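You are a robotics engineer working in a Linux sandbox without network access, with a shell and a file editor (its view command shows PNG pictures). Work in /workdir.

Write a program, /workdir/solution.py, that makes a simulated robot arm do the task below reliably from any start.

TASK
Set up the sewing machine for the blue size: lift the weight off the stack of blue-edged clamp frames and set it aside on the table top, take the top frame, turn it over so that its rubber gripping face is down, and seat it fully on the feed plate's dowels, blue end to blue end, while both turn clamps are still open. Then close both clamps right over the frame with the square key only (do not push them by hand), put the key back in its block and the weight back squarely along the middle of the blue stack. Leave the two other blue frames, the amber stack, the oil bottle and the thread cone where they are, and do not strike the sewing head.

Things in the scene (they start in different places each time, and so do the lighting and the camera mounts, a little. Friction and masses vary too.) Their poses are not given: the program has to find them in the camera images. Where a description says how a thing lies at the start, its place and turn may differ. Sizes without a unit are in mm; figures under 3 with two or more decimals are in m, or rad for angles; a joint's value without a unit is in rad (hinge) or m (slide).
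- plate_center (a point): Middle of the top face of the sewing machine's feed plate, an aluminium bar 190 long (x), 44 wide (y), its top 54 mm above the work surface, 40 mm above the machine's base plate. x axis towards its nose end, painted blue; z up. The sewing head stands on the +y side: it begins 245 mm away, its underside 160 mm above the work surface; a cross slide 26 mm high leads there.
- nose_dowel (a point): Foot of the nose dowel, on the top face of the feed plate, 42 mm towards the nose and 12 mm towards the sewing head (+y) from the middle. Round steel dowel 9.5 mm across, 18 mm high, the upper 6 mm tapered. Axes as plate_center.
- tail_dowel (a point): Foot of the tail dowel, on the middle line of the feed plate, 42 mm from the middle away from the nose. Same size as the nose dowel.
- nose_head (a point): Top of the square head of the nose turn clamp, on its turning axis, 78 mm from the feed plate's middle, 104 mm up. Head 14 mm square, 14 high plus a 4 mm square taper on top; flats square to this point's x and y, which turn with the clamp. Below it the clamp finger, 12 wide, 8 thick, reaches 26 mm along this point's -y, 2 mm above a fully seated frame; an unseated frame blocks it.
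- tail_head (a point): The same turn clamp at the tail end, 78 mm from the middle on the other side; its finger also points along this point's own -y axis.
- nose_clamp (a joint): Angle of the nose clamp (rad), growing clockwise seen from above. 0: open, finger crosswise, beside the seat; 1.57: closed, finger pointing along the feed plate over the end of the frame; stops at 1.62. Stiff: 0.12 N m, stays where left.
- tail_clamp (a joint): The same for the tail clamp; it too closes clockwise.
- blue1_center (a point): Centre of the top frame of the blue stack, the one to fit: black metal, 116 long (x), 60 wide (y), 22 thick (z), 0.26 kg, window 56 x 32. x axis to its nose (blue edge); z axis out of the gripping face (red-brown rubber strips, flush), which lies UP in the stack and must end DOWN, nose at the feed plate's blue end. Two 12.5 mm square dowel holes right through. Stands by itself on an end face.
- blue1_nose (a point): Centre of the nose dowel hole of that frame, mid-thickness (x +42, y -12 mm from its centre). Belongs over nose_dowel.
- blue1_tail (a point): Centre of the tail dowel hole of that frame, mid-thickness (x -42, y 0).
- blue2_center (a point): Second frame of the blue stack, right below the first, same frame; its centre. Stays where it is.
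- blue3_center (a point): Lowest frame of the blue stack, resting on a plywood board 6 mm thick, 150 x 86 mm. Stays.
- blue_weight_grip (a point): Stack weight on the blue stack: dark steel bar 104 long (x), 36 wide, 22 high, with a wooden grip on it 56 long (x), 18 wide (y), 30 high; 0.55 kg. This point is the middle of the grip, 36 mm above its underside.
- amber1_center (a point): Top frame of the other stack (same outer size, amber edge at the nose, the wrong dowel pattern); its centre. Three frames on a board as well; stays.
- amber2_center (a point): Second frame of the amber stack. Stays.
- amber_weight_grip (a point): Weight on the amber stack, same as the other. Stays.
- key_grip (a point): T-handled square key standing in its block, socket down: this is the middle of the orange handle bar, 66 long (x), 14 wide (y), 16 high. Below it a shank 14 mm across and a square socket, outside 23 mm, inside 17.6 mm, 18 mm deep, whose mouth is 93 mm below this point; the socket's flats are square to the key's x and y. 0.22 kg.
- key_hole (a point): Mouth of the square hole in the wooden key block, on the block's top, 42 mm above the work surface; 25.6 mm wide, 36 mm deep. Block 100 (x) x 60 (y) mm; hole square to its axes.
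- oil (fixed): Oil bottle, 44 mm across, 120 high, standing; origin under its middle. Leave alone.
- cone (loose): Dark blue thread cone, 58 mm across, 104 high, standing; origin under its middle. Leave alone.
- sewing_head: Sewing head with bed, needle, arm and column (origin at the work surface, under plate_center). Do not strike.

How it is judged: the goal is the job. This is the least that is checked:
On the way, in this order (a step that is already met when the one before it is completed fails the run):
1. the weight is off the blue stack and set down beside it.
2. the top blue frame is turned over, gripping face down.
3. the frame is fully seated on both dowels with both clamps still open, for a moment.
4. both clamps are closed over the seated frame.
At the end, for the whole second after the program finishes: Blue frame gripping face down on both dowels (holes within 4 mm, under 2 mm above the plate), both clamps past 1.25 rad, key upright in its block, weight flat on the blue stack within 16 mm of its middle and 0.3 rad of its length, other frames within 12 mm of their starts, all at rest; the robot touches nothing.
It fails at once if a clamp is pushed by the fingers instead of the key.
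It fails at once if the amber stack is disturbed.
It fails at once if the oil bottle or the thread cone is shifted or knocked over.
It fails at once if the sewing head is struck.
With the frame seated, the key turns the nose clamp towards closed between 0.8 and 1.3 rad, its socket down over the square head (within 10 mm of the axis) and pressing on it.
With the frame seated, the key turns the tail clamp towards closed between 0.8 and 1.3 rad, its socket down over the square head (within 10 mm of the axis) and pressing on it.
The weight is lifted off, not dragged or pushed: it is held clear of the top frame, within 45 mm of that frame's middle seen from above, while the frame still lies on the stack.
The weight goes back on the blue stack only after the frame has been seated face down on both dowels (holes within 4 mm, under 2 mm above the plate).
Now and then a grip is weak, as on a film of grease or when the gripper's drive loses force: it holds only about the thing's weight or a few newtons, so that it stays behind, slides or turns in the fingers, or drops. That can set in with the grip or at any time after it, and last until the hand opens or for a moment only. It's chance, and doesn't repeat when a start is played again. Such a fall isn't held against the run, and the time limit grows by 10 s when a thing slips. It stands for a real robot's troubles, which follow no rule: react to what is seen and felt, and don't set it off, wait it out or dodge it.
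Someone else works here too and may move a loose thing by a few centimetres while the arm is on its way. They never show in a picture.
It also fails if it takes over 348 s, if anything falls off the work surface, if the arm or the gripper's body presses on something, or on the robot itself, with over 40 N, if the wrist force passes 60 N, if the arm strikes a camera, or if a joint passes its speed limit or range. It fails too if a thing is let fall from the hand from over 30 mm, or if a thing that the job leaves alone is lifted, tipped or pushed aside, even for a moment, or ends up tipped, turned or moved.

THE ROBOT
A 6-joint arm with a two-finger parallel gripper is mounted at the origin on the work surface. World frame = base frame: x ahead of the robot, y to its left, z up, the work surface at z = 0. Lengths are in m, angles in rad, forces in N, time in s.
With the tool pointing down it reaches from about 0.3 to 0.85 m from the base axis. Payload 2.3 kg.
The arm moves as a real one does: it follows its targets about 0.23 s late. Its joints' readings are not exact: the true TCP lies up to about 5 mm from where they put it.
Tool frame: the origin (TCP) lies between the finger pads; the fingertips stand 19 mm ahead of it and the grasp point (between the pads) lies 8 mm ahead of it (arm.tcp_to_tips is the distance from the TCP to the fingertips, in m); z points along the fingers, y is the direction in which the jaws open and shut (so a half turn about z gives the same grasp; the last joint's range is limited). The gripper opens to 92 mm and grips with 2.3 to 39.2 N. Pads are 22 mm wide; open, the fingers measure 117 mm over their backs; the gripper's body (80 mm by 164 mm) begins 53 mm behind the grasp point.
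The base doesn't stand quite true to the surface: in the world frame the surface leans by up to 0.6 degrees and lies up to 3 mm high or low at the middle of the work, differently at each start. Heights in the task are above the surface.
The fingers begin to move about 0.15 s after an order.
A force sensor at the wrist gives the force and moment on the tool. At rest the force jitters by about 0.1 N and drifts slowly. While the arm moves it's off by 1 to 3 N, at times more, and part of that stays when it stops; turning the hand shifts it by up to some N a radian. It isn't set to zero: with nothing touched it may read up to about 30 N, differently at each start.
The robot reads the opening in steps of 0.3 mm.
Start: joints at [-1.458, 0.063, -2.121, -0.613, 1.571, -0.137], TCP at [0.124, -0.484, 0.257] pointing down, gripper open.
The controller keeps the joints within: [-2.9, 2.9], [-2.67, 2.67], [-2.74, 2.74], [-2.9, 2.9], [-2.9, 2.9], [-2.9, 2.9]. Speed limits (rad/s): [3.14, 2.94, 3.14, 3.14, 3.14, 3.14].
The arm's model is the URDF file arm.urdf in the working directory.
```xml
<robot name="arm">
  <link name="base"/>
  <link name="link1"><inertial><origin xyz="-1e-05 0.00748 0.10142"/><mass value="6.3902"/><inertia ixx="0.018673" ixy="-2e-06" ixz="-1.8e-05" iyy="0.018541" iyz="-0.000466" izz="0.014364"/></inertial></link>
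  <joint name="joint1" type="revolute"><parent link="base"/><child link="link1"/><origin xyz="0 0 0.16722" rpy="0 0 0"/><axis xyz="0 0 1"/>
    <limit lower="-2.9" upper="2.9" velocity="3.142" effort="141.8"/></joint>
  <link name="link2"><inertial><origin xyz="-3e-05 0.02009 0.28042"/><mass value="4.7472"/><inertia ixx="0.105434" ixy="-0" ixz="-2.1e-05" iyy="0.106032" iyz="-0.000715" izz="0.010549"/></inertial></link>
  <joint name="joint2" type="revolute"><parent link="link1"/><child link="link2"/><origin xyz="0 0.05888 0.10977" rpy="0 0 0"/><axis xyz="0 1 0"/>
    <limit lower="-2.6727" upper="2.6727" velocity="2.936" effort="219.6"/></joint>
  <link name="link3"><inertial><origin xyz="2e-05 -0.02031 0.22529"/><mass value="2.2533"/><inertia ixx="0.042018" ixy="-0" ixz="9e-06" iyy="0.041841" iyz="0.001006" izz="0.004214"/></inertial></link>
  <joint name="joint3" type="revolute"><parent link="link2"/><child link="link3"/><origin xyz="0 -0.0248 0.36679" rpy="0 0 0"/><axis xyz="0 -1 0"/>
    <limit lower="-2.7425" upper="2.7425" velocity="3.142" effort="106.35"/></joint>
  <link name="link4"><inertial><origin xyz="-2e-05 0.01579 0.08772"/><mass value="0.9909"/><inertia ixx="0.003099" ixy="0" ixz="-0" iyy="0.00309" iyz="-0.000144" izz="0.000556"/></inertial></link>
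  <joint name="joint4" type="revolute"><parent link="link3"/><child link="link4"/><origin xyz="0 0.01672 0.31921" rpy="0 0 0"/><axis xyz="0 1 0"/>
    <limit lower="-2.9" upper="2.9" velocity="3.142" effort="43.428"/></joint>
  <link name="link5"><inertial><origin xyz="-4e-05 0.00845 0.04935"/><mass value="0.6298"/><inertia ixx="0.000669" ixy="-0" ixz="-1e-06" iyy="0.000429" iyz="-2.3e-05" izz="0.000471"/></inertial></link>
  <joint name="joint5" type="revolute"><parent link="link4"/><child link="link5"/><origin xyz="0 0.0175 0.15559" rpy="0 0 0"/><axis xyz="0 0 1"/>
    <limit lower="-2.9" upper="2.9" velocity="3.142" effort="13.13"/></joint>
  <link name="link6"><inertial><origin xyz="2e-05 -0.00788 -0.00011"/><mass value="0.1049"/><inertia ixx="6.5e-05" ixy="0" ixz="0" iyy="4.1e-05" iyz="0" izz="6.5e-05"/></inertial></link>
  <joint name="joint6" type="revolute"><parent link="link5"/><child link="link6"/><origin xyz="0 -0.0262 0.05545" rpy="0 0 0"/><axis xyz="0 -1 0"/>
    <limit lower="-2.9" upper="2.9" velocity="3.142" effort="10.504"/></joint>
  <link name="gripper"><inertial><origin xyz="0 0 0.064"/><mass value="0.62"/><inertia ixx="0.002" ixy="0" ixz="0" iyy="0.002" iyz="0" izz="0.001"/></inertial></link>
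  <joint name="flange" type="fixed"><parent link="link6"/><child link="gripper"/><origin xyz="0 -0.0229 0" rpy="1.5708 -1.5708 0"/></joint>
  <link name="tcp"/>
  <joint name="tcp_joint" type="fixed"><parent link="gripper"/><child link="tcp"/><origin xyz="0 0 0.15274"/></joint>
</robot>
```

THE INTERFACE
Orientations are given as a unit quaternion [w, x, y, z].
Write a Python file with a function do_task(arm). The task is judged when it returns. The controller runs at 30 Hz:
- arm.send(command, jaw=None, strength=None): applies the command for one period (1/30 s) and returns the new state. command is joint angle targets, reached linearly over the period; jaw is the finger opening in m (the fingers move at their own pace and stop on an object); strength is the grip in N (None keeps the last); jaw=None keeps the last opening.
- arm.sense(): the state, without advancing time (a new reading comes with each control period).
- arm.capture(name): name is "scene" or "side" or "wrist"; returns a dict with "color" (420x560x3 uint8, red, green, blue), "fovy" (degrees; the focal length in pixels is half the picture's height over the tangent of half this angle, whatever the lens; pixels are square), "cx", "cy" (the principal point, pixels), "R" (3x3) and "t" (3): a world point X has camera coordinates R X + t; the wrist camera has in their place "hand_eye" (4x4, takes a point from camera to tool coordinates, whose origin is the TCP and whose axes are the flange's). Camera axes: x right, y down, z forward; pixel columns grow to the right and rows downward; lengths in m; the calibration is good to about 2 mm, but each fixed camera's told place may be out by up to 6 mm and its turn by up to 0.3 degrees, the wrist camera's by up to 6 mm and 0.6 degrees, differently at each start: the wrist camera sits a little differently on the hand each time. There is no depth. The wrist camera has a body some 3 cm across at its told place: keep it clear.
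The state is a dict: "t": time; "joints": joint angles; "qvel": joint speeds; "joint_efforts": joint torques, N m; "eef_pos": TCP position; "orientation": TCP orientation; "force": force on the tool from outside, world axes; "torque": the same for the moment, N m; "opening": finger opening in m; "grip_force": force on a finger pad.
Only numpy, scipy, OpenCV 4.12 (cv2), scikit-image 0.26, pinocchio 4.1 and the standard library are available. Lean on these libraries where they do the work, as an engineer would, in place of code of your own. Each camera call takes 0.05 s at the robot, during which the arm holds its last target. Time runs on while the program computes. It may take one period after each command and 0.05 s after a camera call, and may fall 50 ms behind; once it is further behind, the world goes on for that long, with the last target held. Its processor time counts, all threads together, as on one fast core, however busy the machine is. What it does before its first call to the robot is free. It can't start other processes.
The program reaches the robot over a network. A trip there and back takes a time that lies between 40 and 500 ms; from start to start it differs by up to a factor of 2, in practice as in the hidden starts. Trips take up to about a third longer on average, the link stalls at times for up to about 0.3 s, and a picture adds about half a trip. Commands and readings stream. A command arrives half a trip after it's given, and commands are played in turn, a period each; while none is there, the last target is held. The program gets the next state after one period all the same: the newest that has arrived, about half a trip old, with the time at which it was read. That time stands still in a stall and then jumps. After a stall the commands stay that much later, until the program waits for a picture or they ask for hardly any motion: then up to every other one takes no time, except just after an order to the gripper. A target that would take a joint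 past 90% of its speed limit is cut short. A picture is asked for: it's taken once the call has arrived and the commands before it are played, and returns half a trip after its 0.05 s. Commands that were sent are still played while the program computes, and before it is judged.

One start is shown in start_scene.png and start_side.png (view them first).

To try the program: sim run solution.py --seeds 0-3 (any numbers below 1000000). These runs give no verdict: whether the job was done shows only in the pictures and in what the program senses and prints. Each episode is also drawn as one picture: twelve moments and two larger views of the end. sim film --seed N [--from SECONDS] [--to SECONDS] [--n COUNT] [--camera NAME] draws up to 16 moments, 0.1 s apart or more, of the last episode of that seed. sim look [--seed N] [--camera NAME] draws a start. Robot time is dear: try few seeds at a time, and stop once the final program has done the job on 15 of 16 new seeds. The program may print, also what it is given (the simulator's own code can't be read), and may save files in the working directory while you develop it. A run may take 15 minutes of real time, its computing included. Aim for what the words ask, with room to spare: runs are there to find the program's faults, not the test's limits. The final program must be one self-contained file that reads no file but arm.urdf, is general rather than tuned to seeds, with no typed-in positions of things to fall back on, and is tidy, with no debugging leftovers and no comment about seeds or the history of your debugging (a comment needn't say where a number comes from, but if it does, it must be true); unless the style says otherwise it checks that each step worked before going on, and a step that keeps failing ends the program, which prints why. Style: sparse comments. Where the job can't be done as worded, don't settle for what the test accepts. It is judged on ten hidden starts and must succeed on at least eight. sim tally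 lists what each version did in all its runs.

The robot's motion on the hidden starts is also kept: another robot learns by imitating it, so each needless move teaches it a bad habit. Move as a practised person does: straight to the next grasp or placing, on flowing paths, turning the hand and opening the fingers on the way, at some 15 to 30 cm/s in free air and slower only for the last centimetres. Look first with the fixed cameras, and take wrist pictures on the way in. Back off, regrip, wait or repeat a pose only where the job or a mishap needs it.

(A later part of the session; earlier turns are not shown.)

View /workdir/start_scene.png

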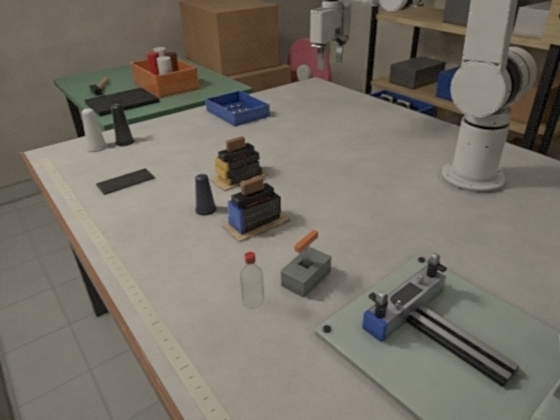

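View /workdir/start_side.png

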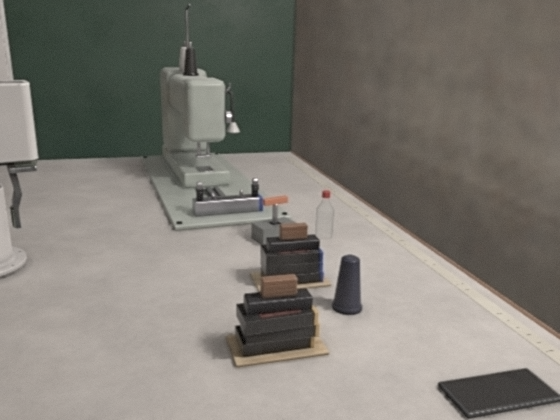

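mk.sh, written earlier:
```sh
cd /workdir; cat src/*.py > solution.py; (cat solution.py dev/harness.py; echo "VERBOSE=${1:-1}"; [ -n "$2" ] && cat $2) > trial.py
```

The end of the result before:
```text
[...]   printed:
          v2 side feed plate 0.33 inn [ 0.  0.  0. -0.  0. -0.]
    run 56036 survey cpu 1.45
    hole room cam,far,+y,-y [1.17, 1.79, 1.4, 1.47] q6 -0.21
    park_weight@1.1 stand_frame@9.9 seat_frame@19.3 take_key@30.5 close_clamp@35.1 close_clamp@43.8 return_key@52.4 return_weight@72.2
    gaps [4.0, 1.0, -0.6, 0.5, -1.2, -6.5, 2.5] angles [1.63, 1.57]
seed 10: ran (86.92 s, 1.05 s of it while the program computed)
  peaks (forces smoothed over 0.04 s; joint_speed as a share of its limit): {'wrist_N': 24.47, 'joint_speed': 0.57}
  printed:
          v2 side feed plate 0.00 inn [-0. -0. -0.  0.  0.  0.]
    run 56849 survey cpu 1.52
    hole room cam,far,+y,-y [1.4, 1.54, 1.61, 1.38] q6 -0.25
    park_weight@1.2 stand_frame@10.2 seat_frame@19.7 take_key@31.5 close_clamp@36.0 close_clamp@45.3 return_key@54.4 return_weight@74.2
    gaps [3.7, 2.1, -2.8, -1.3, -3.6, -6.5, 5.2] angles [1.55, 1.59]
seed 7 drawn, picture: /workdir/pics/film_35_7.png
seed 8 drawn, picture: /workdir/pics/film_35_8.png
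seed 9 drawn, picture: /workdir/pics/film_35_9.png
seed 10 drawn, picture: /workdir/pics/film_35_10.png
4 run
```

```bash
cd /workdir && python dev/fits.py 54293 | sed -n 9,22p; python dev/fits.py 56120 | tail -22; python dev/rd.py 54293 log 24.5 29 3; sim film --seed 8 --from 25.2 --to 28.5 --n 12 --camera wrist
```

```text
   5 9.3 weight 0.88 [  -0.6    0.1   10.1 -179.6    0.    -0. ] cam [ 1.4 -1.7  0.8  1.1 -0.7 -8.1] q6 -0.16
stand_frame 11.3
   6 13.9 frame 0.97 [ 562.5 -161.7   61.    -0.     0.    -2.5] cam [ 1.4 -1.7  0.8  1.1 -0.7 -8.1] q6 -0.41
   7 18.8 frame 0.95 [  -4.5    0.    15.7 -180.   -25.6   -0. ] cam [ 1.4 -1.7  0.7  1.1 -0.7 -8. ] q6 -0.92
seat_frame 20.8
   8 24.4 frame 0.95 [ 379.6  -90.8   58.   103.8   90.  -179.8] cam [ 1.4 -1.7  0.7  0.8 -0.5 -8.5] q6 0.42
   9 29.5 frame 0.97 [  9.4  -0.1  17.6  -0.1 -23.6  -0.2] cam [ 1.4 -1.7  0.7  0.8 -0.5 -8.5] q6 0.14
   9 29.5 feed plate 0.93 [474.4 222.3  54.    0.   -0.    3.3] cam [ 1.3 -1.8  0.7  0.6 -0.1 -8.6] q6 0.14
put_aside 29.5
   10 32.8 frame 0.92 [  9.4  -0.1  17.7  -0.  -24.   -0.2] cam [ 1.3 -1.8  0.7  0.6 -0.1 -8.6] q6 -0.84
seat_frame 34.9
   11 36.6 frame 0.93 [348.9 -42.7  58.  -86.7  90.  176.6] cam [ 1.2 -1.9  0.7  0.1  0.5 -8.1] q6 -0.66
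   12 41.9 frame 0.99 [ -3.   -0.   14.5   0.  -23.9  -0.3] cam [ 1.3 -1.9  0.7  0.2  0.3 -7.9] q6 0.14
   12 41.9 feed plate 0.9 [474.8 223.5  54.    0.   -0.    3.2] cam [ 1.3 -1.9  0.7  0.2  0.1 -7.9] q6 0.14
close_clamp 40.7
   11 44.1 key 0.88 [ -0.7  -0.    8.  179.9  15.5  -0.2] cam [ 1.5 -0.2  1.2  4.3 -1.   3.7] q6 -1.12
   11 44.1 feed plate 0.83 [538.4 217.   54.   -0.   -0.   -3.1] cam [ 1.6 -0.1  1.2  4.6 -1.7  3.8] q6 -1.12
   11 44.1 tail clamp 0.76 [-78.    0.   -0.    0.    0.  172.2] cam [ 1.6 -0.1  1.2  4.7 -1.9  3.8] q6 -1.12
   11 44.1 frame 0.9 [ 539.5  217.7   65.3 -179.7   -0.5   -2.7] cam [ 1.6 -0.1  1.2  4.7 -1.9  3.8] q6 -1.12
   12 49.9 tail clamp 0.79 [-78.    0.   -0.   -0.    0.   89.7] cam [ 1.6 -0.1  1.2  4.7 -1.9  3.8] q6 0.67
close_clamp 50.4
   13 52.8 key 0.92 [  -0.5   -0.     7.8 -179.7   14.9    0. ] cam [ 1.6 -0.1  1.2  4.7 -1.9  3.8] q6 0.25
   13 52.8 feed plate 0.88 [538.2 216.9  54.    0.   -0.   -3.1] cam [ 1.6 -0.1  1.2  5.1 -1.6  3.9] q6 0.25
   13 52.8 nose clamp 0.84 [78.  -0.  -0.   0.   0.  -7.9] cam [ 1.6 -0.   1.2  5.5 -1.4  4. ] q6 0.25
   13 52.8 frame 0.8 [ 540.   216.8   63.6 -179.5   -0.5   -2.9] cam [ 1.6 -0.   1.2  5.5 -1.4  4. ] q6 0.25
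   14 59.1 nose clamp 0.52 [ 78.   -0.   -0.   -0.    0.  -83.1] cam [ 1.5 -0.   1.2  5.6 -1.5  3.9] q6 2.19
return_key 59.6
   15 63.4 key 0.74 [  -0.4   -0.1    7.6 -179.6   14.8   -0.1] cam [ 1.6 -0.   1.2  5.6 -1.5  3.9] q6 -0.06
   15 63.4 key block 0.9 [705.2 -20.2  42.    0.    0.   -2.4] cam [ 1.6  0.   1.2  5.8 -1.6  3.9] q6 -0.06
   16 67.1 key 0.77 [ -0.4  -0.1   7.5 179.6  14.   -0.3] cam [ 1.6  0.   1.2  5.8 -1.6  3.9] q6 -0.08
   17 70.5 key 0.77 [ -0.3  -0.1   7.4 179.1  13.9  -0.5] cam [ 1.6  0.   1.2  5.8 -1.6  3.9] q6 -0.08
return_weight 85.6
   18 89.2 weight 0.82 [ 287.2 -319.3   36.    -0.    -0.   -48.3] cam [ 1.6 -0.   1.2  5.6 -1.6  3.9] q6 -0.16
   19 93.6 weight 0.82 [ -0.7   0.   10.  179.8   0.1  -0.5] cam [ 1.6 -0.   1.2  5.7 -1.9  4.3] q6 -0.9
   19 93.6 blue stack 0.96 [ 494.4 -375.5   39.     0.     0.     6.8] cam [ 1.6 -0.   1.2  5.6 -1.9  4.3] q6 -0.9
   20 98.0 weight 0.85 [ 496.  -375.9   86.     0.    -0.     6.4] cam [ 1.6 -0.1  1.2  5.5 -1.6  4.2] q6 -0.87
24.51 [ 363.8 -156.8   83. ] [ 362.  -165.4   86.5] q6 0.44 0.42 F [0. 0. 0.] [0. 0. 0.] 88 88.1 0.0
24.62 [ 366.1 -146.3   78.7] [ 362.  -165.4   86.5] q6 0.45 0.42 F [0.2 0.1 0.1] [0.   0.01 0.  ] 88 88.1 0.0
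24.73 [ 368.3 -137.    74.9] [ 361.9 -165.4   86.4] q6 0.46 0.42 F [ 0.1 -0.1  0.1] [-0.  0. -0.] 88 88.1 0.0
24.83 [ 370.4 -128.1   70.9] [ 362.1 -165.3   86.2] q6 0.48 0.42 F [-0.1 -0.2  0.4] [-0.  0. -0.] 88 88.1 0.0
24.93 [ 372.5 -119.2   66.8] [ 363.  -162.9   85.1] q6 0.49 0.43 F [-0.2 -0.3  0. ] [-0.  0. -0.] 88 88.1 0.0
25.01 [ 374.7 -110.4   62.8] [ 364.1 -158.3   83.4] q6 0.5 0.44 F [ 0.3 -0.3  0.3] [ 0.01  0.   -0.  ] 88 88.1 0.0
25.13 [ 376.3 -103.9   59.8] [ 366.1 -147.1   79.2] q6 0.52 0.45 F [ 0.1 -0.4  0. ] [ 0.01 -0.01  0.01] 88 88.1 0.0
25.23 [ 376.5 -103.1   59.3] [ 367.9 -138.1   75.3] q6 0.52 0.46 F [0.3 0.3 0.3] [ 0. -0.  0.] 88 88.1 0.0
25.32 [ 376.2 -104.7   60. ] [ 369.5 -131.1   72.3] q6 0.51 0.47 F [0.3 0.1 0.2] [-0.01  0.01  0.  ] 88 88.1 0.0
25.43 [ 376.2 -104.8   60.1] [ 371.7 -122.5   68.4] q6 0.51 0.48 F [ 0.2 -0.3 -0.1] [-0. -0. -0.] 0 88.1 0.0
25.53 [ 376.2 -104.8   60.1] [ 373.6 -113.7   64.4] q6 0.51 0.5 F [ 0.   0.5 -0.5] [ 0.    0.01 -0.01] 0 88.1 0.0
25.63 [ 376.2 -104.8   60.1] [ 374.4 -107.1   61.4] q6 0.51 0.51 F [0.3 0.4 0.1] [0.   0.01 0.01] 0 88.1 0.0
25.71 [ 376.2 -104.8   60.1] [ 374.9 -105.    60.3] q6 0.51 0.51 F [ 0.2  0.4 -0.1] [-0.01 -0.    0.01] 0 88.1 0.0
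25.84 [ 376.2 -104.8   60.1] [ 376.1 -105.3   60.3] q6 0.51 0.51 F [ 0.1 -0.   0.1] [-0.  0.  0.] 0 88.1 0.0
25.94 [ 376.2 -104.8   60.1] [ 376.4 -105.5   60.4] q6 0.51 0.51 F [0.1 0.1 0. ] [-0.   -0.    0.01] 0 80.0 0.0
26.00 [ 376.2 -104.8   60.1] [ 376.5 -105.5   60.4] q6 0.51 0.51 F [ 0.  -0.1  0.1] [ 0.01 -0.   -0.01] 0 72.9 0.0
26.06 [ 376.2 -104.8   60.1] [ 376.4 -105.4   60.3] q6 0.51 0.51 F [ 0.  -0.1  0.2] [ 0.    0.01 -0.  ] 0 65.2 0.0
26.23 [ 376.2 -104.8   60.1] [ 376.4 -105.2   60.3] q6 0.51 0.51 F [-0.5 -0.8  3.4] [0.51 0.   0.06] 0 60.0 12.0
26.32 [ 376.2 -104.8   60.7] [ 376.4 -105.1   60.3] q6 0.51 0.51 F [ 0.1 -0.7  0.9] [ 0.1  -0.   -0.01] 0 60.0 12.0
26.44 [ 376.1 -104.8   68.8] [ 376.3 -104.9   60.1] q6 0.51 0.51 F [ 0.5 -0.6  1.1] [ 0.12 -0.05 -0.07] 0 60.0 12.0
26.53 [ 376.  -104.6   84.3] [ 376.3 -104.9   60.1] q6 0.51 0.51 F [ 0.4 -0.6  1. ] [ 0.11 -0.05 -0.07] 0 60.0 12.0
26.63 [ 376.  -104.5   99.5] [ 376.3 -104.9   60.1] q6 0.51 0.51 F [ 0.6 -0.8  1. ] [ 0.1  -0.05 -0.07] 0 60.0 12.0
26.73 [ 377.  -102.2  107.9] [ 376.3 -104.9   60.1] q6 0.51 0.51 F [ 0.6 -0.5  0.6] [ 0.06 -0.04 -0.09] 0 60.0 12.0
26.84 [379.8 -95.3 108.5] [ 375.2 -103.7   62.1] q6 0.5 0.51 F [ 0.6 -0.1 -1.7] [-0.22 -0.02 -0.04] 0 60.0 12.0
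26.92 [384.2 -83.3 108.5] [ 374.3 -102.7   67.4] q6 0.48 0.51 F [-0.4  0.8 -1.5] [-0.21 -0.02 -0.01] 0 60.0 12.0
27.02 [390.  -67.4 111.1] [ 374.6 -103.2   80.6] q6 0.47 0.51 F [-0.6  0.3 -2.8] [-0.44  0.12  0.03] 0 60.0 12.0
27.10 [396.5 -49.9 114.1] [ 375.7 -103.9   90.7] q6 0.45 0.51 F [ 0.1 -0.6 -2.1] [-0.4   0.09  0.  ] 0 60.0 12.0
27.24 [402.7 -33.3 116.8] [ 378.7 -101.9  103.5] q6 0.45 0.51 F [-0.2 -0.1 -2.6] [-0.39  0.1   0.01] 0 60.0 12.0
27.34 [408.8 -17.  119.3] [381.5 -94.8 106.2] q6 0.44 0.5 F [ 0.5 -0.3 -2.7] [-0.42  0.08 -0.01] 0 60.0 12.0
27.43 [414.9  -0.6 121.8] [384.2 -85.1 107.2] q6 0.43 0.49 F [-0.1 -0.1 -2.6] [-0.42  0.08  0.02] 0 60.0 12.0
27.52 [421.   15.7 124.3] [388.9 -70.9 109.1] q6 0.42 0.47 F [ 0.4 -0.9 -3. ] [-0.37  0.03  0.  ] 0 60.0 12.0
27.63 [427.1  32.  126.7] [394.9 -54.4 111.8] q6 0.41 0.46 F [-0.3 -0.4 -2.3] [-0.33  0.   -0.  ] 0 60.0 12.0
27.73 [433.2  48.3 129.1] [400.9 -38.7 114.3] q6 0.4 0.45 F [-0.  -0.8 -3.1] [-0.26 -0.02 -0.01] 0 60.0 12.0
27.82 [439.4  64.6 131.4] [406.3 -23.9 116.3] q6 0.38 0.44 F [ 1.3 -0.1 -2.7] [-0.21 -0.03 -0.01] 0 60.0 12.0
27.94 [445.5  80.8 133.8] [413.2  -5.3 119.3] q6 0.36 0.43 F [ 0.2 -1.  -2.4] [-0.12 -0.02 -0.01] 0 60.0 12.0
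28.03 [451.6  97.1 136.1] [418.7   8.9 121.7] q6 0.33 0.43 F [ 0.5 -0.6 -2.7] [-0.08 -0.02 -0.03] 0 60.0 12.0
28.12 [457.7 113.4 138.4] [424.3  23.4 123.8] q6 0.29 0.42 F [ 0.4 -1.2 -2.2] [-0.02 -0.01 -0.03] 0 60.0 12.0
28.24 [463.8 129.6 140.7] [431.3  42.2 126.3] q6 0.25 0.4 F [ 0.6 -1.2 -2.2] [ 0.07  0.03 -0.02] 0 60.0 12.0
28.30 [469.4 144.2 142.7] [434.8  51.6 127.6] q6 0.2 0.39 F [ 0.7 -1.2 -2.4] [ 0.11  0.04 -0.02] 0 60.0 12.0
28.43 [473.5 154.1 143.9] [442.5  71.9 130.5] q6 0.16 0.37 F [ 1.4 -0.4 -3.1] [ 0.21  0.1  -0.03] 0 60.0 12.0
28.54 [475.8 159.2 144.5] [449.   90.8 132.8] q6 0.14 0.33 F [ 2.  -0.1 -3. ] [ 0.28  0.15 -0.02] 0 60.0 12.0
28.63 [476.4 160.2 144.6] [454.1 105.7 134.6] q6 0.14 0.3 F [ 1.7 -0.7 -1.7] [ 0.34  0.22 -0.03] 0 60.0 12.0
28.73 [476.1 159.1 144.5] [459.8 120.4 136.7] q6 0.14 0.26 F [ 1.3 -0.9 -1.9] [ 0.4   0.25 -0.02] 0 60.0 12.0
28.83 [475.9 158.7 144.4] [465.7 136.3 138.6] q6 0.14 0.22 F [ 1.3  0.1 -1.1] [ 0.48  0.3  -0.02] 0 60.0 12.0
28.93 [475.9 158.7 144.4] [469.3 146.9 139.5] q6 0.14 0.19 F [ 2.6 -0.1 -1.3] [ 0.5   0.34 -0.  ] 0 60.0 12.0
picture: /workdir/pics/part_4_8.png
```

```bash
cd /workdir && PYTHONPATH=dev python - <<'E'
from ed import *
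p='src/f_job.py'
edit(p,('''def frame_grasps(down, degrees, depth):
    return low_grasps((0, 0, 0), EY, down, EX, degrees, depth, 60)


SEAT_GRASPS = [frame_grasps(EZ, d, depth) for depth in (7, 5) for d in (0, -24, 24)]
''','''def frame_grasps(down, degrees, depth, x=0):
    return low_grasps((x, 0, 0), EY, down, EX, degrees, depth, 60)


# Off centre, which keeps the leaning hand clear of the clamp behind it.
SEAT_GRASPS = [frame_grasps(EZ, d, depth, -7 * np.sign(d)) for depth in (7, 5) for d in (0, -24, 24)]
'''),
('''        if world.measure(view, self.plate, guess, 0.4) < 0.4:
            raise Mishap("the feed plate is not to be made out")
''','''        return world.measure(view, self.plate, guess, 0.4) >= 0.4
'''),
('''        self.track_machine(view)
        self.expect_down(''','''        if not self.track_machine(view):
            raise Mishap("the feed plate is not to be made out")
        self.expect_down('''),
('''        self.track_machine(view)
        if not self.track_clamp(view, clamp):''','''        if not self.track_clamp(view, clamp):'''),
('''        world = self.world
        starts = [self.pose(clamp)''','''        world = self.world
        if not self.track_machine(view):
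            return False
        starts = [self.pose(clamp)'''),
('HOLE_DEPTH + 22 * MM, 15 * MM))','HOLE_DEPTH + 24 * MM, 55 * MM))'),
('12 * MM, 3.5 * MM), 12 * MM)','12 * MM, 4 * MM), 12 * MM)'),
('10 * MM, 2 * MM), 9 * MM)','10 * MM, 3.5 * MM), 10 * MM)'),
)
E
cat > dev/fault.py <<'E'

def make_fault():
    S=dict(k=0,t0=None,on=0,mode=None)
    def f(j,st):
        plan=PLANS.get(str(int(abs(_D.shot0['t'][0])*1e5)),[]);r=_D.job.robot
        if S['on']:
            S['on']-=1
            if S['mode']=='drop':return S['w']+.014,st
            if j>0:S['on']=0;return j,st
            return j,2.3
        if S['k']<len(plan):
            step,delay,mode=plan[S['k']]
            if _D.step==step and r.held:
                S['t0']=(S['t0'] or 0)+DT
                if S['t0']>delay:print(_t(),'INJECT',step,mode);S.update(k=S['k']+1,t0=None,on=8 if mode=='drop' else 9999,mode=mode,w=r.width)
        return j,st
    return f
E
(cat dev/fault.py; echo "PLANS={'56036':[('park_weight',1.0,'drop'),('stand_frame',1.2,'drop'),('close_clamp',1.3,'drop')],'56849':[('seat_frame',1.0,'drop'),('close_clamp',3.6,'weak'),('return_weight',1.0,'drop')]}") > dev/x.py
python dev/off.py 2>/dev/null | grep  stand | cut -c1-60; sh dev/mk.sh 0 dev/x.py; sim run trial.py --seeds 9-10
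```

```text
stand 0.28 [347.5  41.9  58.   83.1  90.    0. ] [-0.834  0.
stand 0.21 [350.  -0.  58.  90.  90.   0.] [-0.931  0.858 -2
stand 0.35 [378.8 -92.7  58.  103.8  90.    0. ] [-0.905  0.
stand 0.17 [387.2  46.7  58.   83.1  90.    0. ] [-0.93   0.
stand 0.15 [387.2  46.7  58.   83.1  90.    0. ] [-0.773  0.
stand 0.19 [387.2  46.7  58.   83.1  90.    0. ] [-0.482  0.
stand 0.31 [426.9 -51.5  58.   96.9  90.    0. ] [-0.466  0.
stand 0.17 [347.5  41.9  58.   83.1  90.    0. ] [-0.894  0.
seed 9: ran (34.48 s, 8.43 s of it while the program computed)
  peaks (forces smoothed over 0.04 s; joint_speed as a share of its limit): {'wrist_N': 7.01, 'joint_speed': 0.33}
  printed:
          v2 side feed plate 0.33 inn [ 0.  0.  0. -0.  0. -0.]
    run 56036 survey cpu 1.35
      7.0 INJECT park_weight drop
      8.4 !! park weight: the weight slipped out of the fingers
     11.3 !! stand up: the weight lies where the fingers cannot take it
     14.5 !! stand up: the weight lies where the fingers cannot take it
     17.9 !! stand up: the weight lies where the fingers cannot take it
     20.9 !! stand up: the weight lies where the fingers cannot take it
     24.2 !! stand up: the weight lies where the fingers cannot take it
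     27.7 !! stand up: the weight lies where the fingers cannot take it
     31.1 !! stand up: the weight lies where the fingers cannot take it
    Stopped: 'look for missing' keeps failing
    park_weight@1.1 look_for_missing@8.4 stand_up@11.3 look_for_missing@11.3 stand_up@14.5 look_for_missing@14.5 stand_up@17.9 look_for_missing@17.9 stand_up@20.9 look_for_missing@20.9 stand_up@24.2 look_for_missing@24.2 stand_up@27.7 look_for_missing@27.7 stand_up@31.1
    gaps [] angles [0.0, 0.0]
seed 10: ran (111.77 s, 11.43 s of it while the program computed)
  peaks (forces smoothed over 0.04 s; joint_speed as a share of its limit): {'wrist_N': 24.61, 'joint_speed': 0.54}
  printed:
          v2 side feed plate 0.00 inn [-0. -0. -0.  0.  0.  0.]
    run 56849 survey cpu 1.23
     26.1 INJECT seat_frame drop
     27.4 !! seat frame: the frame slipped out of the fingers
          v11 side frame 0.28 inn [ 0. -0. -0. -0.  0.  0.]
     30.5 !! stand frame: the frame lies where the fingers cannot take it
          v14 side frame 0.33 inn [-0.  0.  0.  0.  0. -0.]
     54.0 INJECT close_clamp weak
     57.3 !! close clamp: the key turned in the fingers
     90.5 INJECT return_weight drop
     91.7 !! return weight: the weight slipped out of the fingers
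          v29 side weight 0.43 inn [ 0.  0. -0.  0.  0. -0.]
     94.2 !! return weight: the weight lies where the fingers cannot take it
     97.7 !! return weight: the weight lies where the fingers cannot take it
    101.2 !! return weight: the weight lies where the fingers cannot take it
    104.7 !! return weight: the weight lies where the fingers cannot take it
    108.2 !! return weight: the weight lies where the fingers cannot take it
    Stopped: 'look for missing' keeps failing
    park_weight@1.2 stand_frame@10.2 seat_frame@19.7 look_for_missing@27.4 stand_frame@30.5 look_for_missing@30.5 seat_frame@34.9 take_key@45.7 close_clamp@49.9 take_key@57.3 close_clamp@60.9 close_clamp@68.8 return_key@77.9 return_weight@84.9 look_for_missing@91.7 return_weight@94.2 look_for_missing@94.2 return_weight@97.7 look_for_missing@97.7 return_weight@101.2 look_for_missing@101.2 return_weight@104.7 look_for_missing@104.7 return_weight@108.2
    gaps [4.0, 2.4, -0.9, -0.6, -1.0, -3.8, -6.5] angles [1.54, 1.58]
seed 9 drawn, picture: /workdir/pics/film_37_9.png
seed 10 drawn, picture: /workdir/pics/film_37_10.png
2 run
```

```bash
cd /workdir && python dev/fits.py 56036 | sed -n 8,18p; python dev/fits.py 56849 | grep -A5 look_for | head -50; cat > dev/two.py <<'E'
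from rd import *
ims=[]
for a in sys.argv[1:]:
    tag,ks=a.split(':');V=views(load(tag))
    for k in map(int,ks.split(',')):
        im=draw(world(V[k]['post']),V[k]['v'],zoom=2);im=cv2.resize(im,(840,630),interpolation=cv2.INTER_AREA);cv2.putText(im,f"{tag} {k} t={V[k]['t']:.1f}",(5,20),0,.6,(255,255,255),2);ims.append(im)
sheet(ims,2)
E
python dev/two.py 56036:5,6 56849:9,12,27,28
```

View /workdir/pics/z.png

```text
   4 4.1 weight 0.9 [ 534.1 -228.   108.     0.     0.    15.1] cam [-2.6 -1.5  1.8 -6.3 -1.6 -1.1] q6 -0.77
look_for_missing 8.4
   6 10.4 weight 0.83 [ 392.9 -211.9    9.2  109.1   -2.7  156.2] cam [-2.6 -1.5  1.8 -6.3 -1.6 -1.1] q6 -0.16
   7 10.8 weight 0.81 [ 392.7 -212.3    9.3  109.2   -2.4  156.1] cam [-2.7 -1.4  1.8 -6.3 -1.5 -1.1] q6 -0.16
   8 11.3 weight 0.7 [ 393.2 -211.7    9.6  109.1   -2.   156.2] cam [-2.7 -1.4  1.8 -6.3 -1.5 -1.3] q6 -0.16
stand_up 11.3
look_for_missing 11.3
   9 13.7 weight 0.83 [ 392.3 -212.9    9.7  110.8    1.6  156.3] cam [-2.7 -1.4  1.8 -6.3 -1.5 -1.3] q6 0.07
   10 14.1 weight 0.75 [ 392.2 -212.8    9.2  110.8    1.4  156.3] cam [-2.7 -1.4  1.8 -6.3 -1.5 -1.4] q6 0.07
   11 14.5 weight 0.8 [ 391.9 -212.3    9.2  110.7    1.5  156.3] cam [-2.7 -1.4  1.8 -6.3 -1.6 -1.3] q6 0.07
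stand_up 14.5
look_for_missing 27.4
   9 29.6 frame 0.93 [ 453.6   90.2   10.2 -179.9    0.    43.3] cam [ 3.2 -2.9 -3.8 -1.5  2.1  3.5] q6 0.18
   10 30.0 frame 0.8 [ 452.6   90.8    9.5 -179.9    0.    43.3] cam [ 3.2 -2.9 -3.8 -1.5  1.9  3.6] q6 0.18
   11 30.5 frame 0.28 [ 452.6   90.8    9.5 -179.9    0.    43.3] cam [ 3.2 -2.9 -3.8 -1.5  1.9  3.6] q6 0.18
stand_frame 30.5
look_for_missing 30.5
   12 34.0 frame 0.86 [ 453.4   90.8   10.6 -180.    -0.    43.4] cam [ 3.2 -2.9 -3.8 -1.5  2.1  3.5] q6 0.11
   13 34.5 frame 0.82 [ 452.8   90.8   10.  -179.9   -0.    43.4] cam [ 3.2 -2.9 -3.8 -1.5  2.   3.5] q6 0.11
   14 34.9 frame 0.33 [ 452.8   90.8   10.  -179.9   -0.    43.4] cam [ 3.2 -2.9 -3.8 -1.5  2.   3.5] q6 0.11
seat_frame 34.9
   15 38.5 frame 0.89 [ 453.4   90.5   11.  -179.9    0.1   43.6] cam [ 3.1 -2.9 -3.8 -1.3  2.3  3.5] q6 -0.71
--
look_for_missing 91.7
   27 93.4 weight 0.78 [ 443.1 -255.9   35.5    0.     0.   158.3] cam [ 2.8 -2.8 -3.9 -0.3  4.1  3. ] q6 -0.96
   28 93.8 weight 0.74 [ 445.  -257.8   37.6    0.     0.1  158.3] cam [ 2.8 -2.8 -3.9 -0.4  4.   3.1] q6 -0.96
   29 94.2 weight 0.43 [ 445.  -257.8   37.6    0.     0.1  158.3] cam [ 2.8 -2.8 -3.9 -0.4  4.   3.1] q6 -0.96
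return_weight 94.2
look_for_missing 94.2
   30 96.8 weight 0.92 [ 444.5 -255.7   38.1   -0.1    0.   160.1] cam [ 2.8 -2.8 -3.9 -0.4  4.   3.1] q6 -0.81
   31 97.2 weight 0.78 [ 445.6 -256.3   38.7   -0.1    0.   160.1] cam [ 2.8 -2.8 -3.9 -0.5  4.   3.1] q6 -0.81
   32 97.7 weight 0.76 [ 445.7 -256.1   39.    -0.     0.   160.1] cam [ 2.8 -2.8 -3.9 -0.5  4.   3.1] q6 -0.81
return_weight 97.7
look_for_missing 97.7
   33 100.3 weight 0.94 [ 444.9 -255.7   39.2   -0.     0.   160.1] cam [ 2.8 -2.9 -3.9 -0.5  4.   3.1] q6 -0.8
   34 100.8 weight 0.75 [ 445.6 -255.9   39.2   -0.     0.   160.2] cam [ 2.8 -2.9 -3.9 -0.6  4.   3.1] q6 -0.8
   35 101.2 weight 0.77 [ 445.6 -255.9   39.2   -0.    -0.   160.2] cam [ 2.8 -2.9 -3.9 -0.6  4.   3.1] q6 -0.8
return_weight 101.2
look_for_missing 101.2
   36 103.8 weight 0.95 [ 445.1 -255.8   39.4   -0.1    0.   160.1] cam [ 2.8 -2.9 -3.9 -0.6  4.   3.1] q6 -0.8
   37 104.3 weight 0.76 [ 445.5 -255.9   39.4   -0.1    0.   160.1] cam [ 2.8 -2.9 -3.9 -0.6  4.   3.1] q6 -0.8
   38 104.7 weight 0.78 [ 445.5 -255.9   39.3   -0.1    0.   160.2] cam [ 2.8 -2.9 -3.9 -0.6  4.1  3.1] q6 -0.8
return_weight 104.7
look_for_missing 104.7
   39 107.2 weight 0.92 [ 445.2 -255.7   39.1   -0.     0.   160.2] cam [ 2.8 -2.9 -3.9 -0.7  4.   3.1] q6 -0.81
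   40 107.7 weight 0.76 [ 445.5 -255.9   39.1   -0.     0.   160.2] cam [ 2.8 -2.9 -3.9 -0.7  4.1  3.1] q6 -0.81
   41 108.2 weight 0.75 [ 445.5 -255.8   39.2   -0.    -0.   160.2] cam [ 2.8 -2.9 -3.9 -0.7  4.1  3.1] q6 -0.81
return_weight 108.2
```

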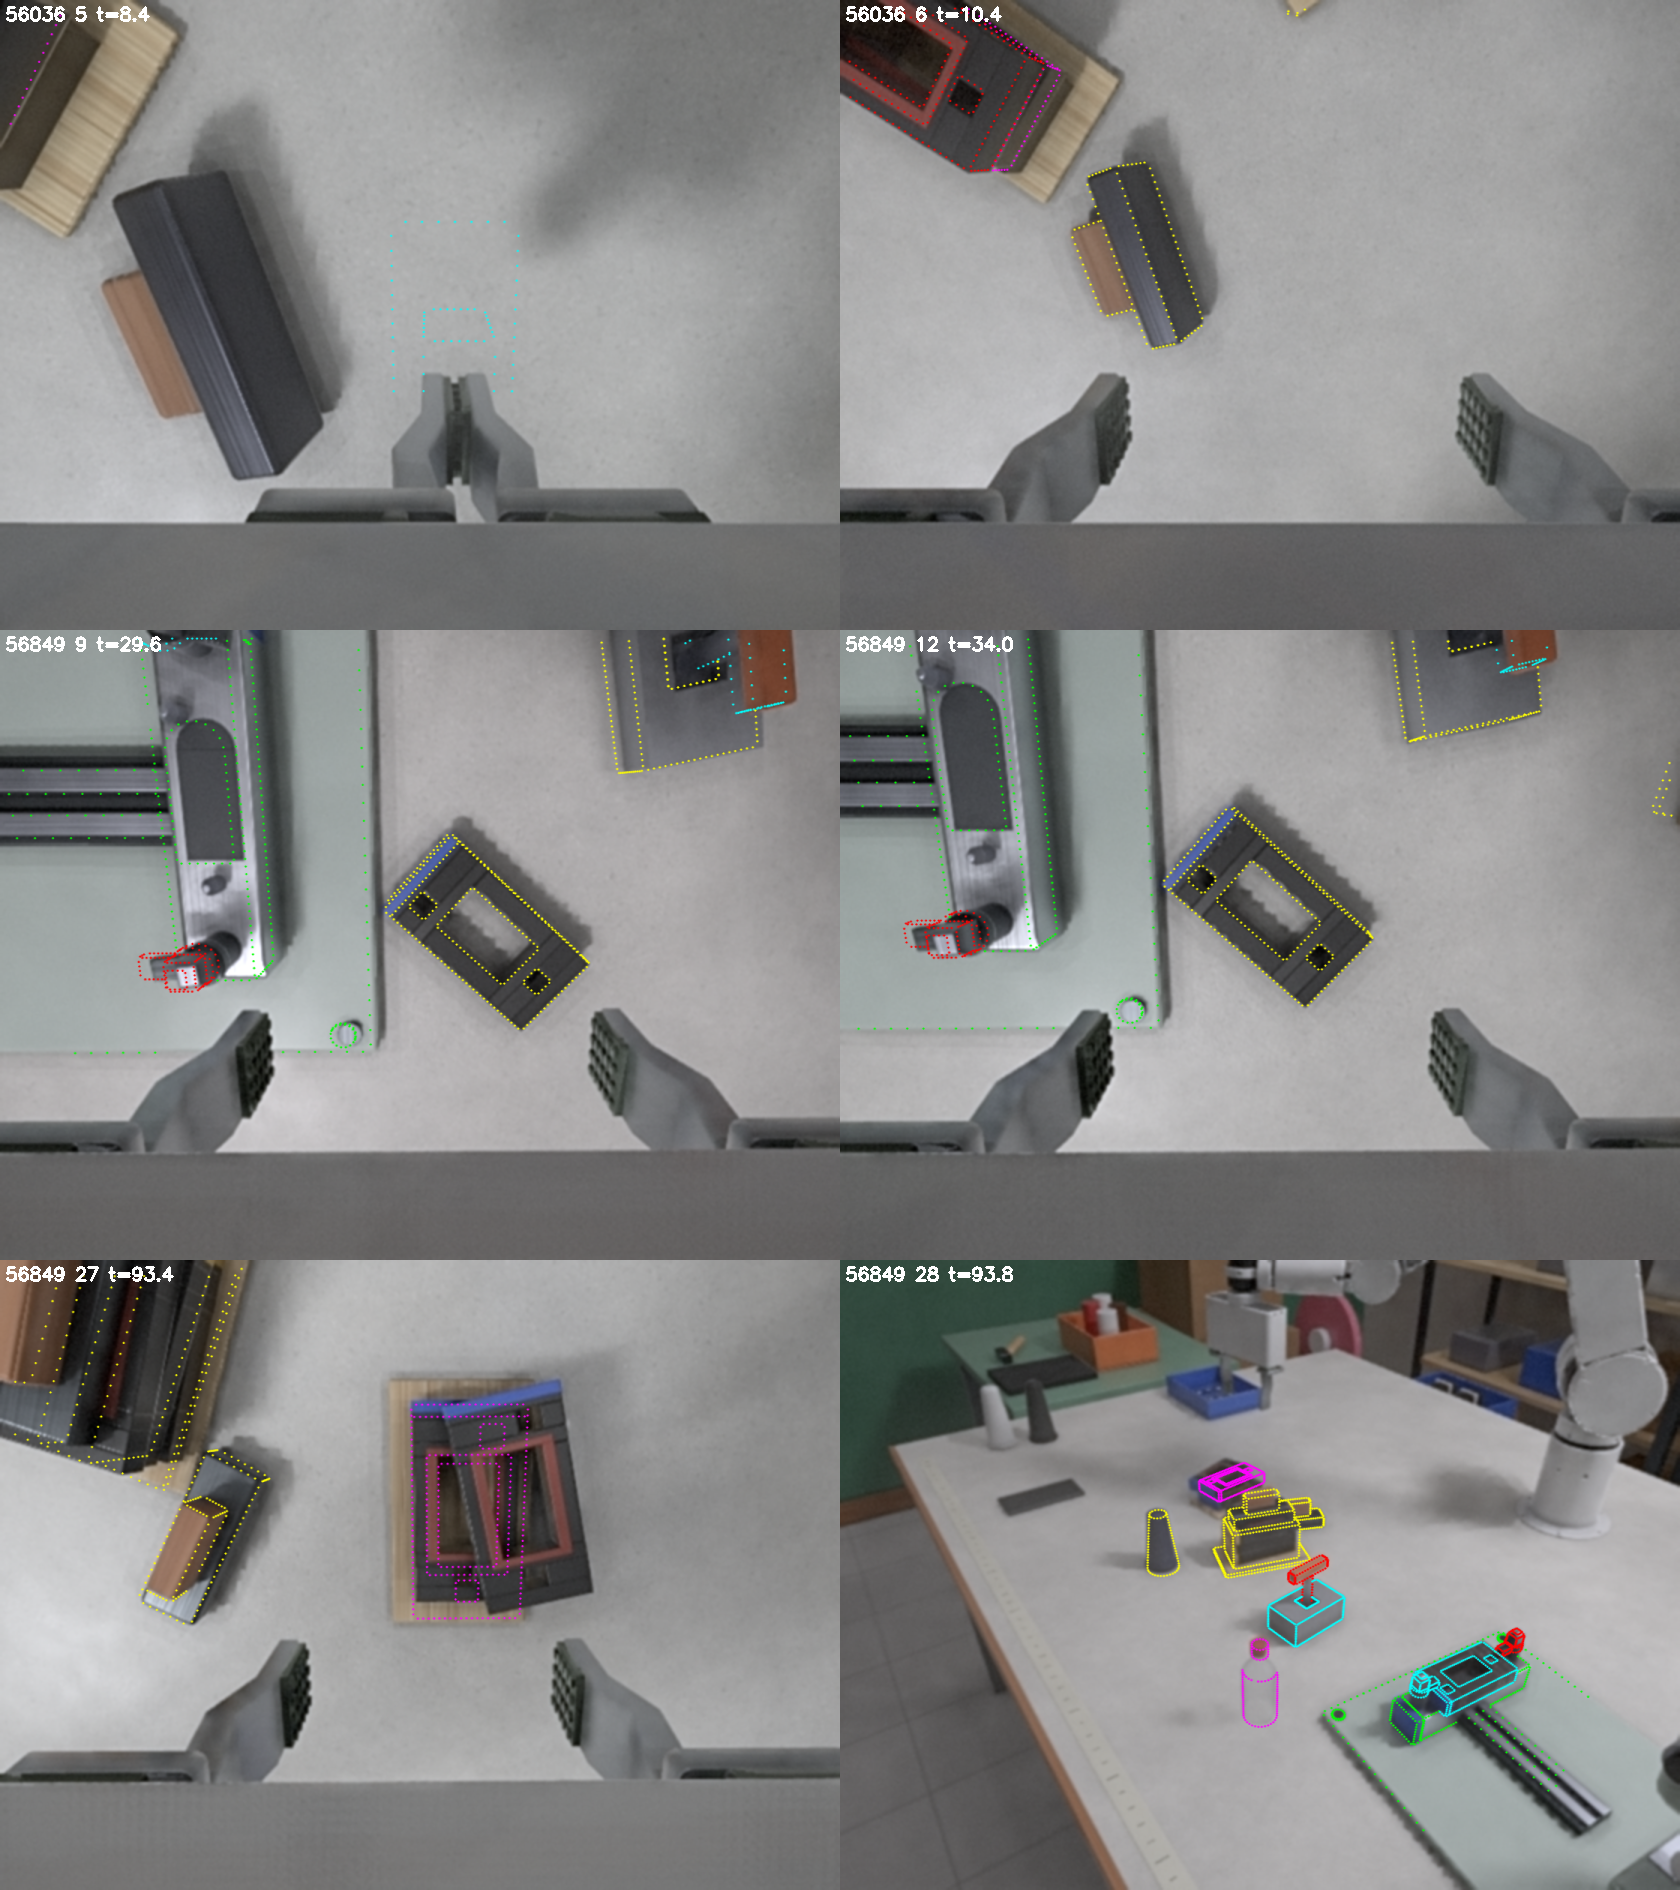

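```bash
cd /workdir && PYTHONPATH=dev python - <<'E'
from ed import *
p='src/f_job.py'
edit(p,(between(p,'WEIGHT_RIGHTING =','# The hand leans'),''),
(between(p,'KEY_RIGHTING =','# ---------------------------------------------------------------- the job'),'''PAD = np.array([(x, 0, z) for x in np.arange(-10, 11, 2) for z in np.arange(-5, 19, 2)]) * MM


def pinches(shape, T, blocks):
    """Further grasps for a thing lying at T, steepest first. blocks = [(centre, half size, axis across)], in mm."""
    floor = carry(T, box_points(shape.solids, 1))[:, 2].min()
    for degrees in (0, 18, -18, 36, -36, 54, -54):
        for centre, half, axis in blocks:
            if abs(T[2, axis]) > 0.5:
                continue
            jaws, width = np.eye(3)[axis], 2 * half[axis]
            down = -T[2, :3] * (1 - jaws) / norm(T[2, :3] * (1 - jaws))
            hand = np.concatenate([box_points(hand_boxes((width + 3) * MM), 5 * MM), BODY_POINTS])
            for rise in (0, 3, 6, 9, 12):
                pair = grasps(centre - rise * down, jaws, leaning(down, np.cross(jaws, down), degrees), width)
                on_face = (np.abs(carry(pair[0].tool, PAD) / MM - centre) <= half).all(1)
                points = carry(pair[0].tool, hand)
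                inside = ((points[:, None] > shape.solids[:, 0]) & (points[:, None] < shape.solids[:, 1])).all(2)
                if on_face.sum() >= 20 and not inside.any() and carry(T, points)[:, 2].min() > floor + 5.5 * MM:
                    yield pair
                    break


'''),
(between(p,'def low_grasps','# Off centre'),'''def frame_grasps(down, degrees, depth, x=0):
    """Across the frame's width, the lowest corner of the fingertips at a depth (mm) past its middle."""
    a = np.radians(abs(degrees))
    return grasps(x * EX + down * (depth - 11 * (np.cos(a) + np.sin(a))), EY, leaning(down, EX, degrees), 60)


'''),
(between(p,'def on_sides','SHARP ='),'''def both_sides(height, roll, axis=EX):
    return [rigid(height * MM * EZ, np.radians(turn) * axis) for turn in (roll, -roll)]


FACE_UP, FACE_DOWN, ON_END = rigid(11 * MM * EZ), rigid(11 * MM * EZ, np.pi * EX), both_sides(58, 90, EY)
UPRIGHT_WEIGHT, UPRIGHT_KEY = rigid(36 * MM * EZ), rigid(93 * MM * EZ)
KEY_IN_HOLE, KEY_ON_HEAD, WEIGHT_ON_FRAME = rigid(57 * MM * EZ), rigid(125 * MM * EZ), rigid(47 * MM * EZ)

# For each loose thing: a coloured mark, the share of its edges that a good fit finds, the ways it can rest
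# (the handiest first) and the blocks by which it can be pinched.
Loose = namedtuple("Loose", "colour mark good_fit rests blocks")
LOOSE = {
    "frame": Loose("blue", 55 * MM * EX, 0.88, [FACE_DOWN, *ON_END, FACE_UP, *both_sides(30, 90)],
                   [((x, 0, 0), (20, 30, 11), 1) for x in (0, 25, -25, 42, -42)]
                   + [((x, y, 0), (14, 7, 11), 2) for x in (0, 40, -40) for y in (23, -23)]),
    "weight": Loose("warm", np.zeros(3), 0.76, [UPRIGHT_WEIGHT, *both_sides(18, 90), *both_sides(13, 107)],
                    [((0, 0, 4), (28, 9, 12), axis) for axis in (1, 0)]
                    + [((x, 0, -25), (11, 18, 11), axis) for x in (41, -41) for axis in (1, 2)]),
    "key": Loose("warm", np.zeros(3), 0.8, [UPRIGHT_KEY, *both_sides(7.3, 93), *both_sides(32, 75, EY)],
                 [((0, 0, 0), (33, 7, 8), axis) for axis in (1, 0)]
                 + [((0, 0, -79), (11.5, 11.5, 10), axis) for axis in (0, 1)]
                 + [((x, 0, 0), (11, 7, 8), axis) for x in (22, -22) for axis in (1, 2)])}
'''),
('FIRM_GRIP = 38.0','FIRM_GRIP, MOST_GRIP_ON_CONTACT = 38.0, 20.0'),
('''        self.missing, self.searches = None, 0
        self.needs''','''        self.missing, self.searches = None, 0
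        self.awkward = None
        self.needs'''),
(between(p,'        up = T[:3, :3] @ max(','    # -- what has been done'),'''        up = T[:3, :3] @ self.nearest_rest(thing, T)[2, :3]
        if up[2] < np.cos(0.08):
            return T, planar(5 * MM, 0.1, 5 * MM, 0.1)
        T[:3, :3] = pin.exp3(np.cross(up, EZ)) @ T[:3, :3]
        height = (T - self.nearest_rest(thing, T))[2, 3]
        if abs(height) < 4 * MM:
            return raised(T, -height), planar(5 * MM, 0.1, 0.5 * MM, 0.004)
        return T, planar(5 * MM, 0.1, 4 * MM, 0.004)

    def nearest_rest(self, thing, T):
        return max(LOOSE[thing.name].rests, key=lambda rest: rest[2, :3] @ T[2, :3])

'''),
('''                           [raised(rest, z) for rest in loose.rests for z in floors], 8, 24, place)''',
'''                           [raised(rest, z) for rest in loose.rests for z in floors], 8, 24, place)'''),
('''        return [level(p * [1, 1, 0], heading(p) + yaw) for p in places[gaps > room] for yaw in yaws]
''','''        places = places[gaps > room]
        out_of_the_way = norm(places - self.pose(self.plate)[:3, 3], axis=1) > TURNING_ROOM
        if thing is self.weight and out_of_the_way.any():
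            places = places[out_of_the_way]
        return [level(p * [1, 1, 0], heading(p) + yaw) for p in places for yaw in yaws]
'''),
('''        spots = [T for T in spots if norm((T - self.pose(self.plate))[:2, 3]) > TURNING_ROOM] or spots
''',''),
('''                raise self.lose(thing, thing.last_rest, "lies where the fingers cannot take it")
''','''                if firmly:
                    raise self.lose(thing, thing.last_rest, "lies where the fingers cannot take it")
                self.awkward = thing
                raise Mishap(f"the {thing.name} cannot be taken in the usual way")
'''),
('''max(rest[2, :3] @ thing.last_rest[2, :3] for rest in LOOSE[thing.name].rests) > np.cos(0.012)''','''self.nearest_rest(thing, thing.last_rest)[2, :3] @ thing.last_rest[2, :3] > np.cos(0.012)'''),
(between(p,'        robot.strength = GRIP_FORCE[robot','    # -- the steps'),'''        robot.strength = min(robot.strength, MOST_GRIP_ON_CONTACT)
        thing, seen = robot.held, self.track_held(robot.look())
        self.expect_down(self.lower(goal, 14 * MM, (4 if seen else 12) * MM), (12 if seen else 30) * MM)
        self.release(goal)
        if not seen:
            raise self.lose(thing, goal, "was put down unseen")

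'''),
('''        if world.measure(view, thing, guess, 0.55, (3, 2, 2)) < 0.55:
            raise Mishap(f"the {thing.name} is not to be made out in the fingers")
''','''        return world.measure(view, thing, guess, 0.55, (3, 2, 2)) >= 0.55

    def look_at_held(self):
        view = self.robot.look()
        if not self.track_held(view):
            raise Mishap(f"the {self.robot.held.name} is not to be made out in the fingers")
        return view
'''),
('"""Finds how the thing sits in the fingers now."""','"""Finds how the thing sits in the fingers now. Returns whether it was seen."""'),
('            self.track_held(robot.look())\n        else','            self.look_at_held()\n        else'),
(between(p,'    def stand_up(','    def put_aside'),'''    def recover(self, thing):
        """Brings a fallen or hemmed-in thing into the open, the right way up if the hand can manage that."""
        loose, self.awkward = LOOSE[thing.name], None

        def plan():
            T = self.pose(thing)
            options = list(pinches(thing.shape, T, loose.blocks))
            spots = [S for S in self.spots(thing, np.arange(4) * np.pi / 2, 0.11) if norm((S - T)[:2, 3]) > 0.04]
            return (self.choose(thing, options, [S @ loose.rests[0] for S in spots])
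                    or self.choose(thing, options, [S @ self.nearest_rest(thing, T) for S in spots]))

        self.set_down(self.pick(thing, plan, 60 * MM, firmly=True))

'''),
('''
        def upright(thing):
            return thing is held or self.pose(thing)[2, 2] > 0.85

''',''),
('''            return self.look_for_missing,
''','''            return self.look_for_missing,
        if self.awkward:
            return self.recover, self.awkward
'''),
('''            if not upright(self.weight):
                return self.stand_up, self.weight
''',''),
('return (self.take_key,) if upright(self.key) else (self.stand_up, self.key)','return self.take_key,'),
('return (self.return_weight,) if upright(self.weight) else (self.stand_up, self.weight)','return self.return_weight,'),
('''        self.survey()
        while''','''        self.survey()
        reason = "it has no effect"
        while'''),
('''f"'{name}' keeps failing"''','''f"'{name}' was tried {MOST_TRIES} times: {reason}"'''),
('''                mishaps[step] += 1
''','''                mishaps[step] += 1
                reason = str(mishap)
'''),
)
s=open(p).read()
s=s.replace('''view = robot.look()
        self.track_held(view)
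''','''view = self.look_at_held()
''')
open(p,'w').write(s)
edit('dev/harness.py',('stand_up put_aside','recover put_aside'))
E
cat > dev/t17.py <<'E'
from rd import *
def test(j,thing):
    loose=LOOSE[thing.name];T=j.pose(thing);t=time.process_time()
    normal={'weight':lambda:j.choose(thing,WEIGHT_GRASPS,[T]),'key':lambda:j.choose(thing,KEY_GRASPS,[T]),'frame':lambda:j.plan_seating() or j.plan_standing()}[thing.name]()
    if normal:return 'N',time.process_time()-t
    options=list(pinches(thing.shape,T,loose.blocks));spots=[S for S in j.spots(thing,np.arange(4)*np.pi/2,.11) if norm((S-T)[:2,3])>.04]
    a=j.choose(thing,options,[S@loose.rests[0] for S in spots])
    if a:return 'R',time.process_time()-t
    return ('M' if j.choose(thing,options,[S@j.nearest_rest(thing,T) for S in spots]) else 'x'),time.process_time()-t
if __name__=='__main__':
  for tag,k in(('56036',8),('56849',29),('56849',41)):
    j=job(views(load(tag)),k,'post');print(tag,test(j,j.weight),show(j.pose(j.weight)))
  V=views(load('56849'));rng=np.random.default_rng(1)
  for name,box in(('weight',((.3,-.4),(.5,-.2))),('frame',((.35,-.3),(.5,.12))),('key',((.45,0),(.7,.2)))):
    for ri,rest in enumerate(LOOSE[name].rests):
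        if ri in((2,4) if name!='frame' else(5,)):continue
        out=[];tm=0
        while len(out)<10:
            j=job(V,7,'post');j.robot.held=None;j.world.put(j.frame,j.seat() if name=='key' else raised(j.pose(j.pile),.022),RESTING);th=j.world.D[name];T=level([*rng.uniform(*box),0],rng.uniform(-3,3))@rest
            j.world.things.remove(th);P=carry(T,box_points(th.shape.solids,.008))
            if name=='key' and (inv(j.pose(j.plate))@T)[1,3]>-.07:T=raised(T,.0141);P[:,2]+=.0141
            if min(j.world.gaps(P,o).min() for o in j.world.things)<0:continue
            j.world.put(th,T,RESTING);r,dt=test(j,th);out.append(r);tm=max(tm,dt)
        print(name,ri,''.join(out),round(tm,1))
E
python dev/t17.py
```

```text
56036 ('x', 0.39120122700000026) [ 393.2 -211.7    9.6  109.1   -2.   156.2]
56849 ('R', 0.3052116439999999) [ 445.  -257.8   37.6    0.     0.1  158.3]
56849 ('R', 0.2861296659999999) [ 445.5 -255.8   39.2   -0.    -0.   160.2]
weight 0 NNNNNNRNNN 0.3
weight 1 RMMRxRMRRR 0.8
weight 3 MxMRRMRRMM 0.6
frame 0 NNNNNNRNNN 0.5
frame 1 NNNNNNNNNN 0.5
frame 2 NNNNNNNNNN 1.3
frame 3 MNNNNMNNNN 1.3
frame 4 MNMNMMMMNN 1.3
key 0 NNNNNNNNNN 0.1
key 1 MRRMRRRMRM 2.6
key 3 RRRRRRRRRR 0.4
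```

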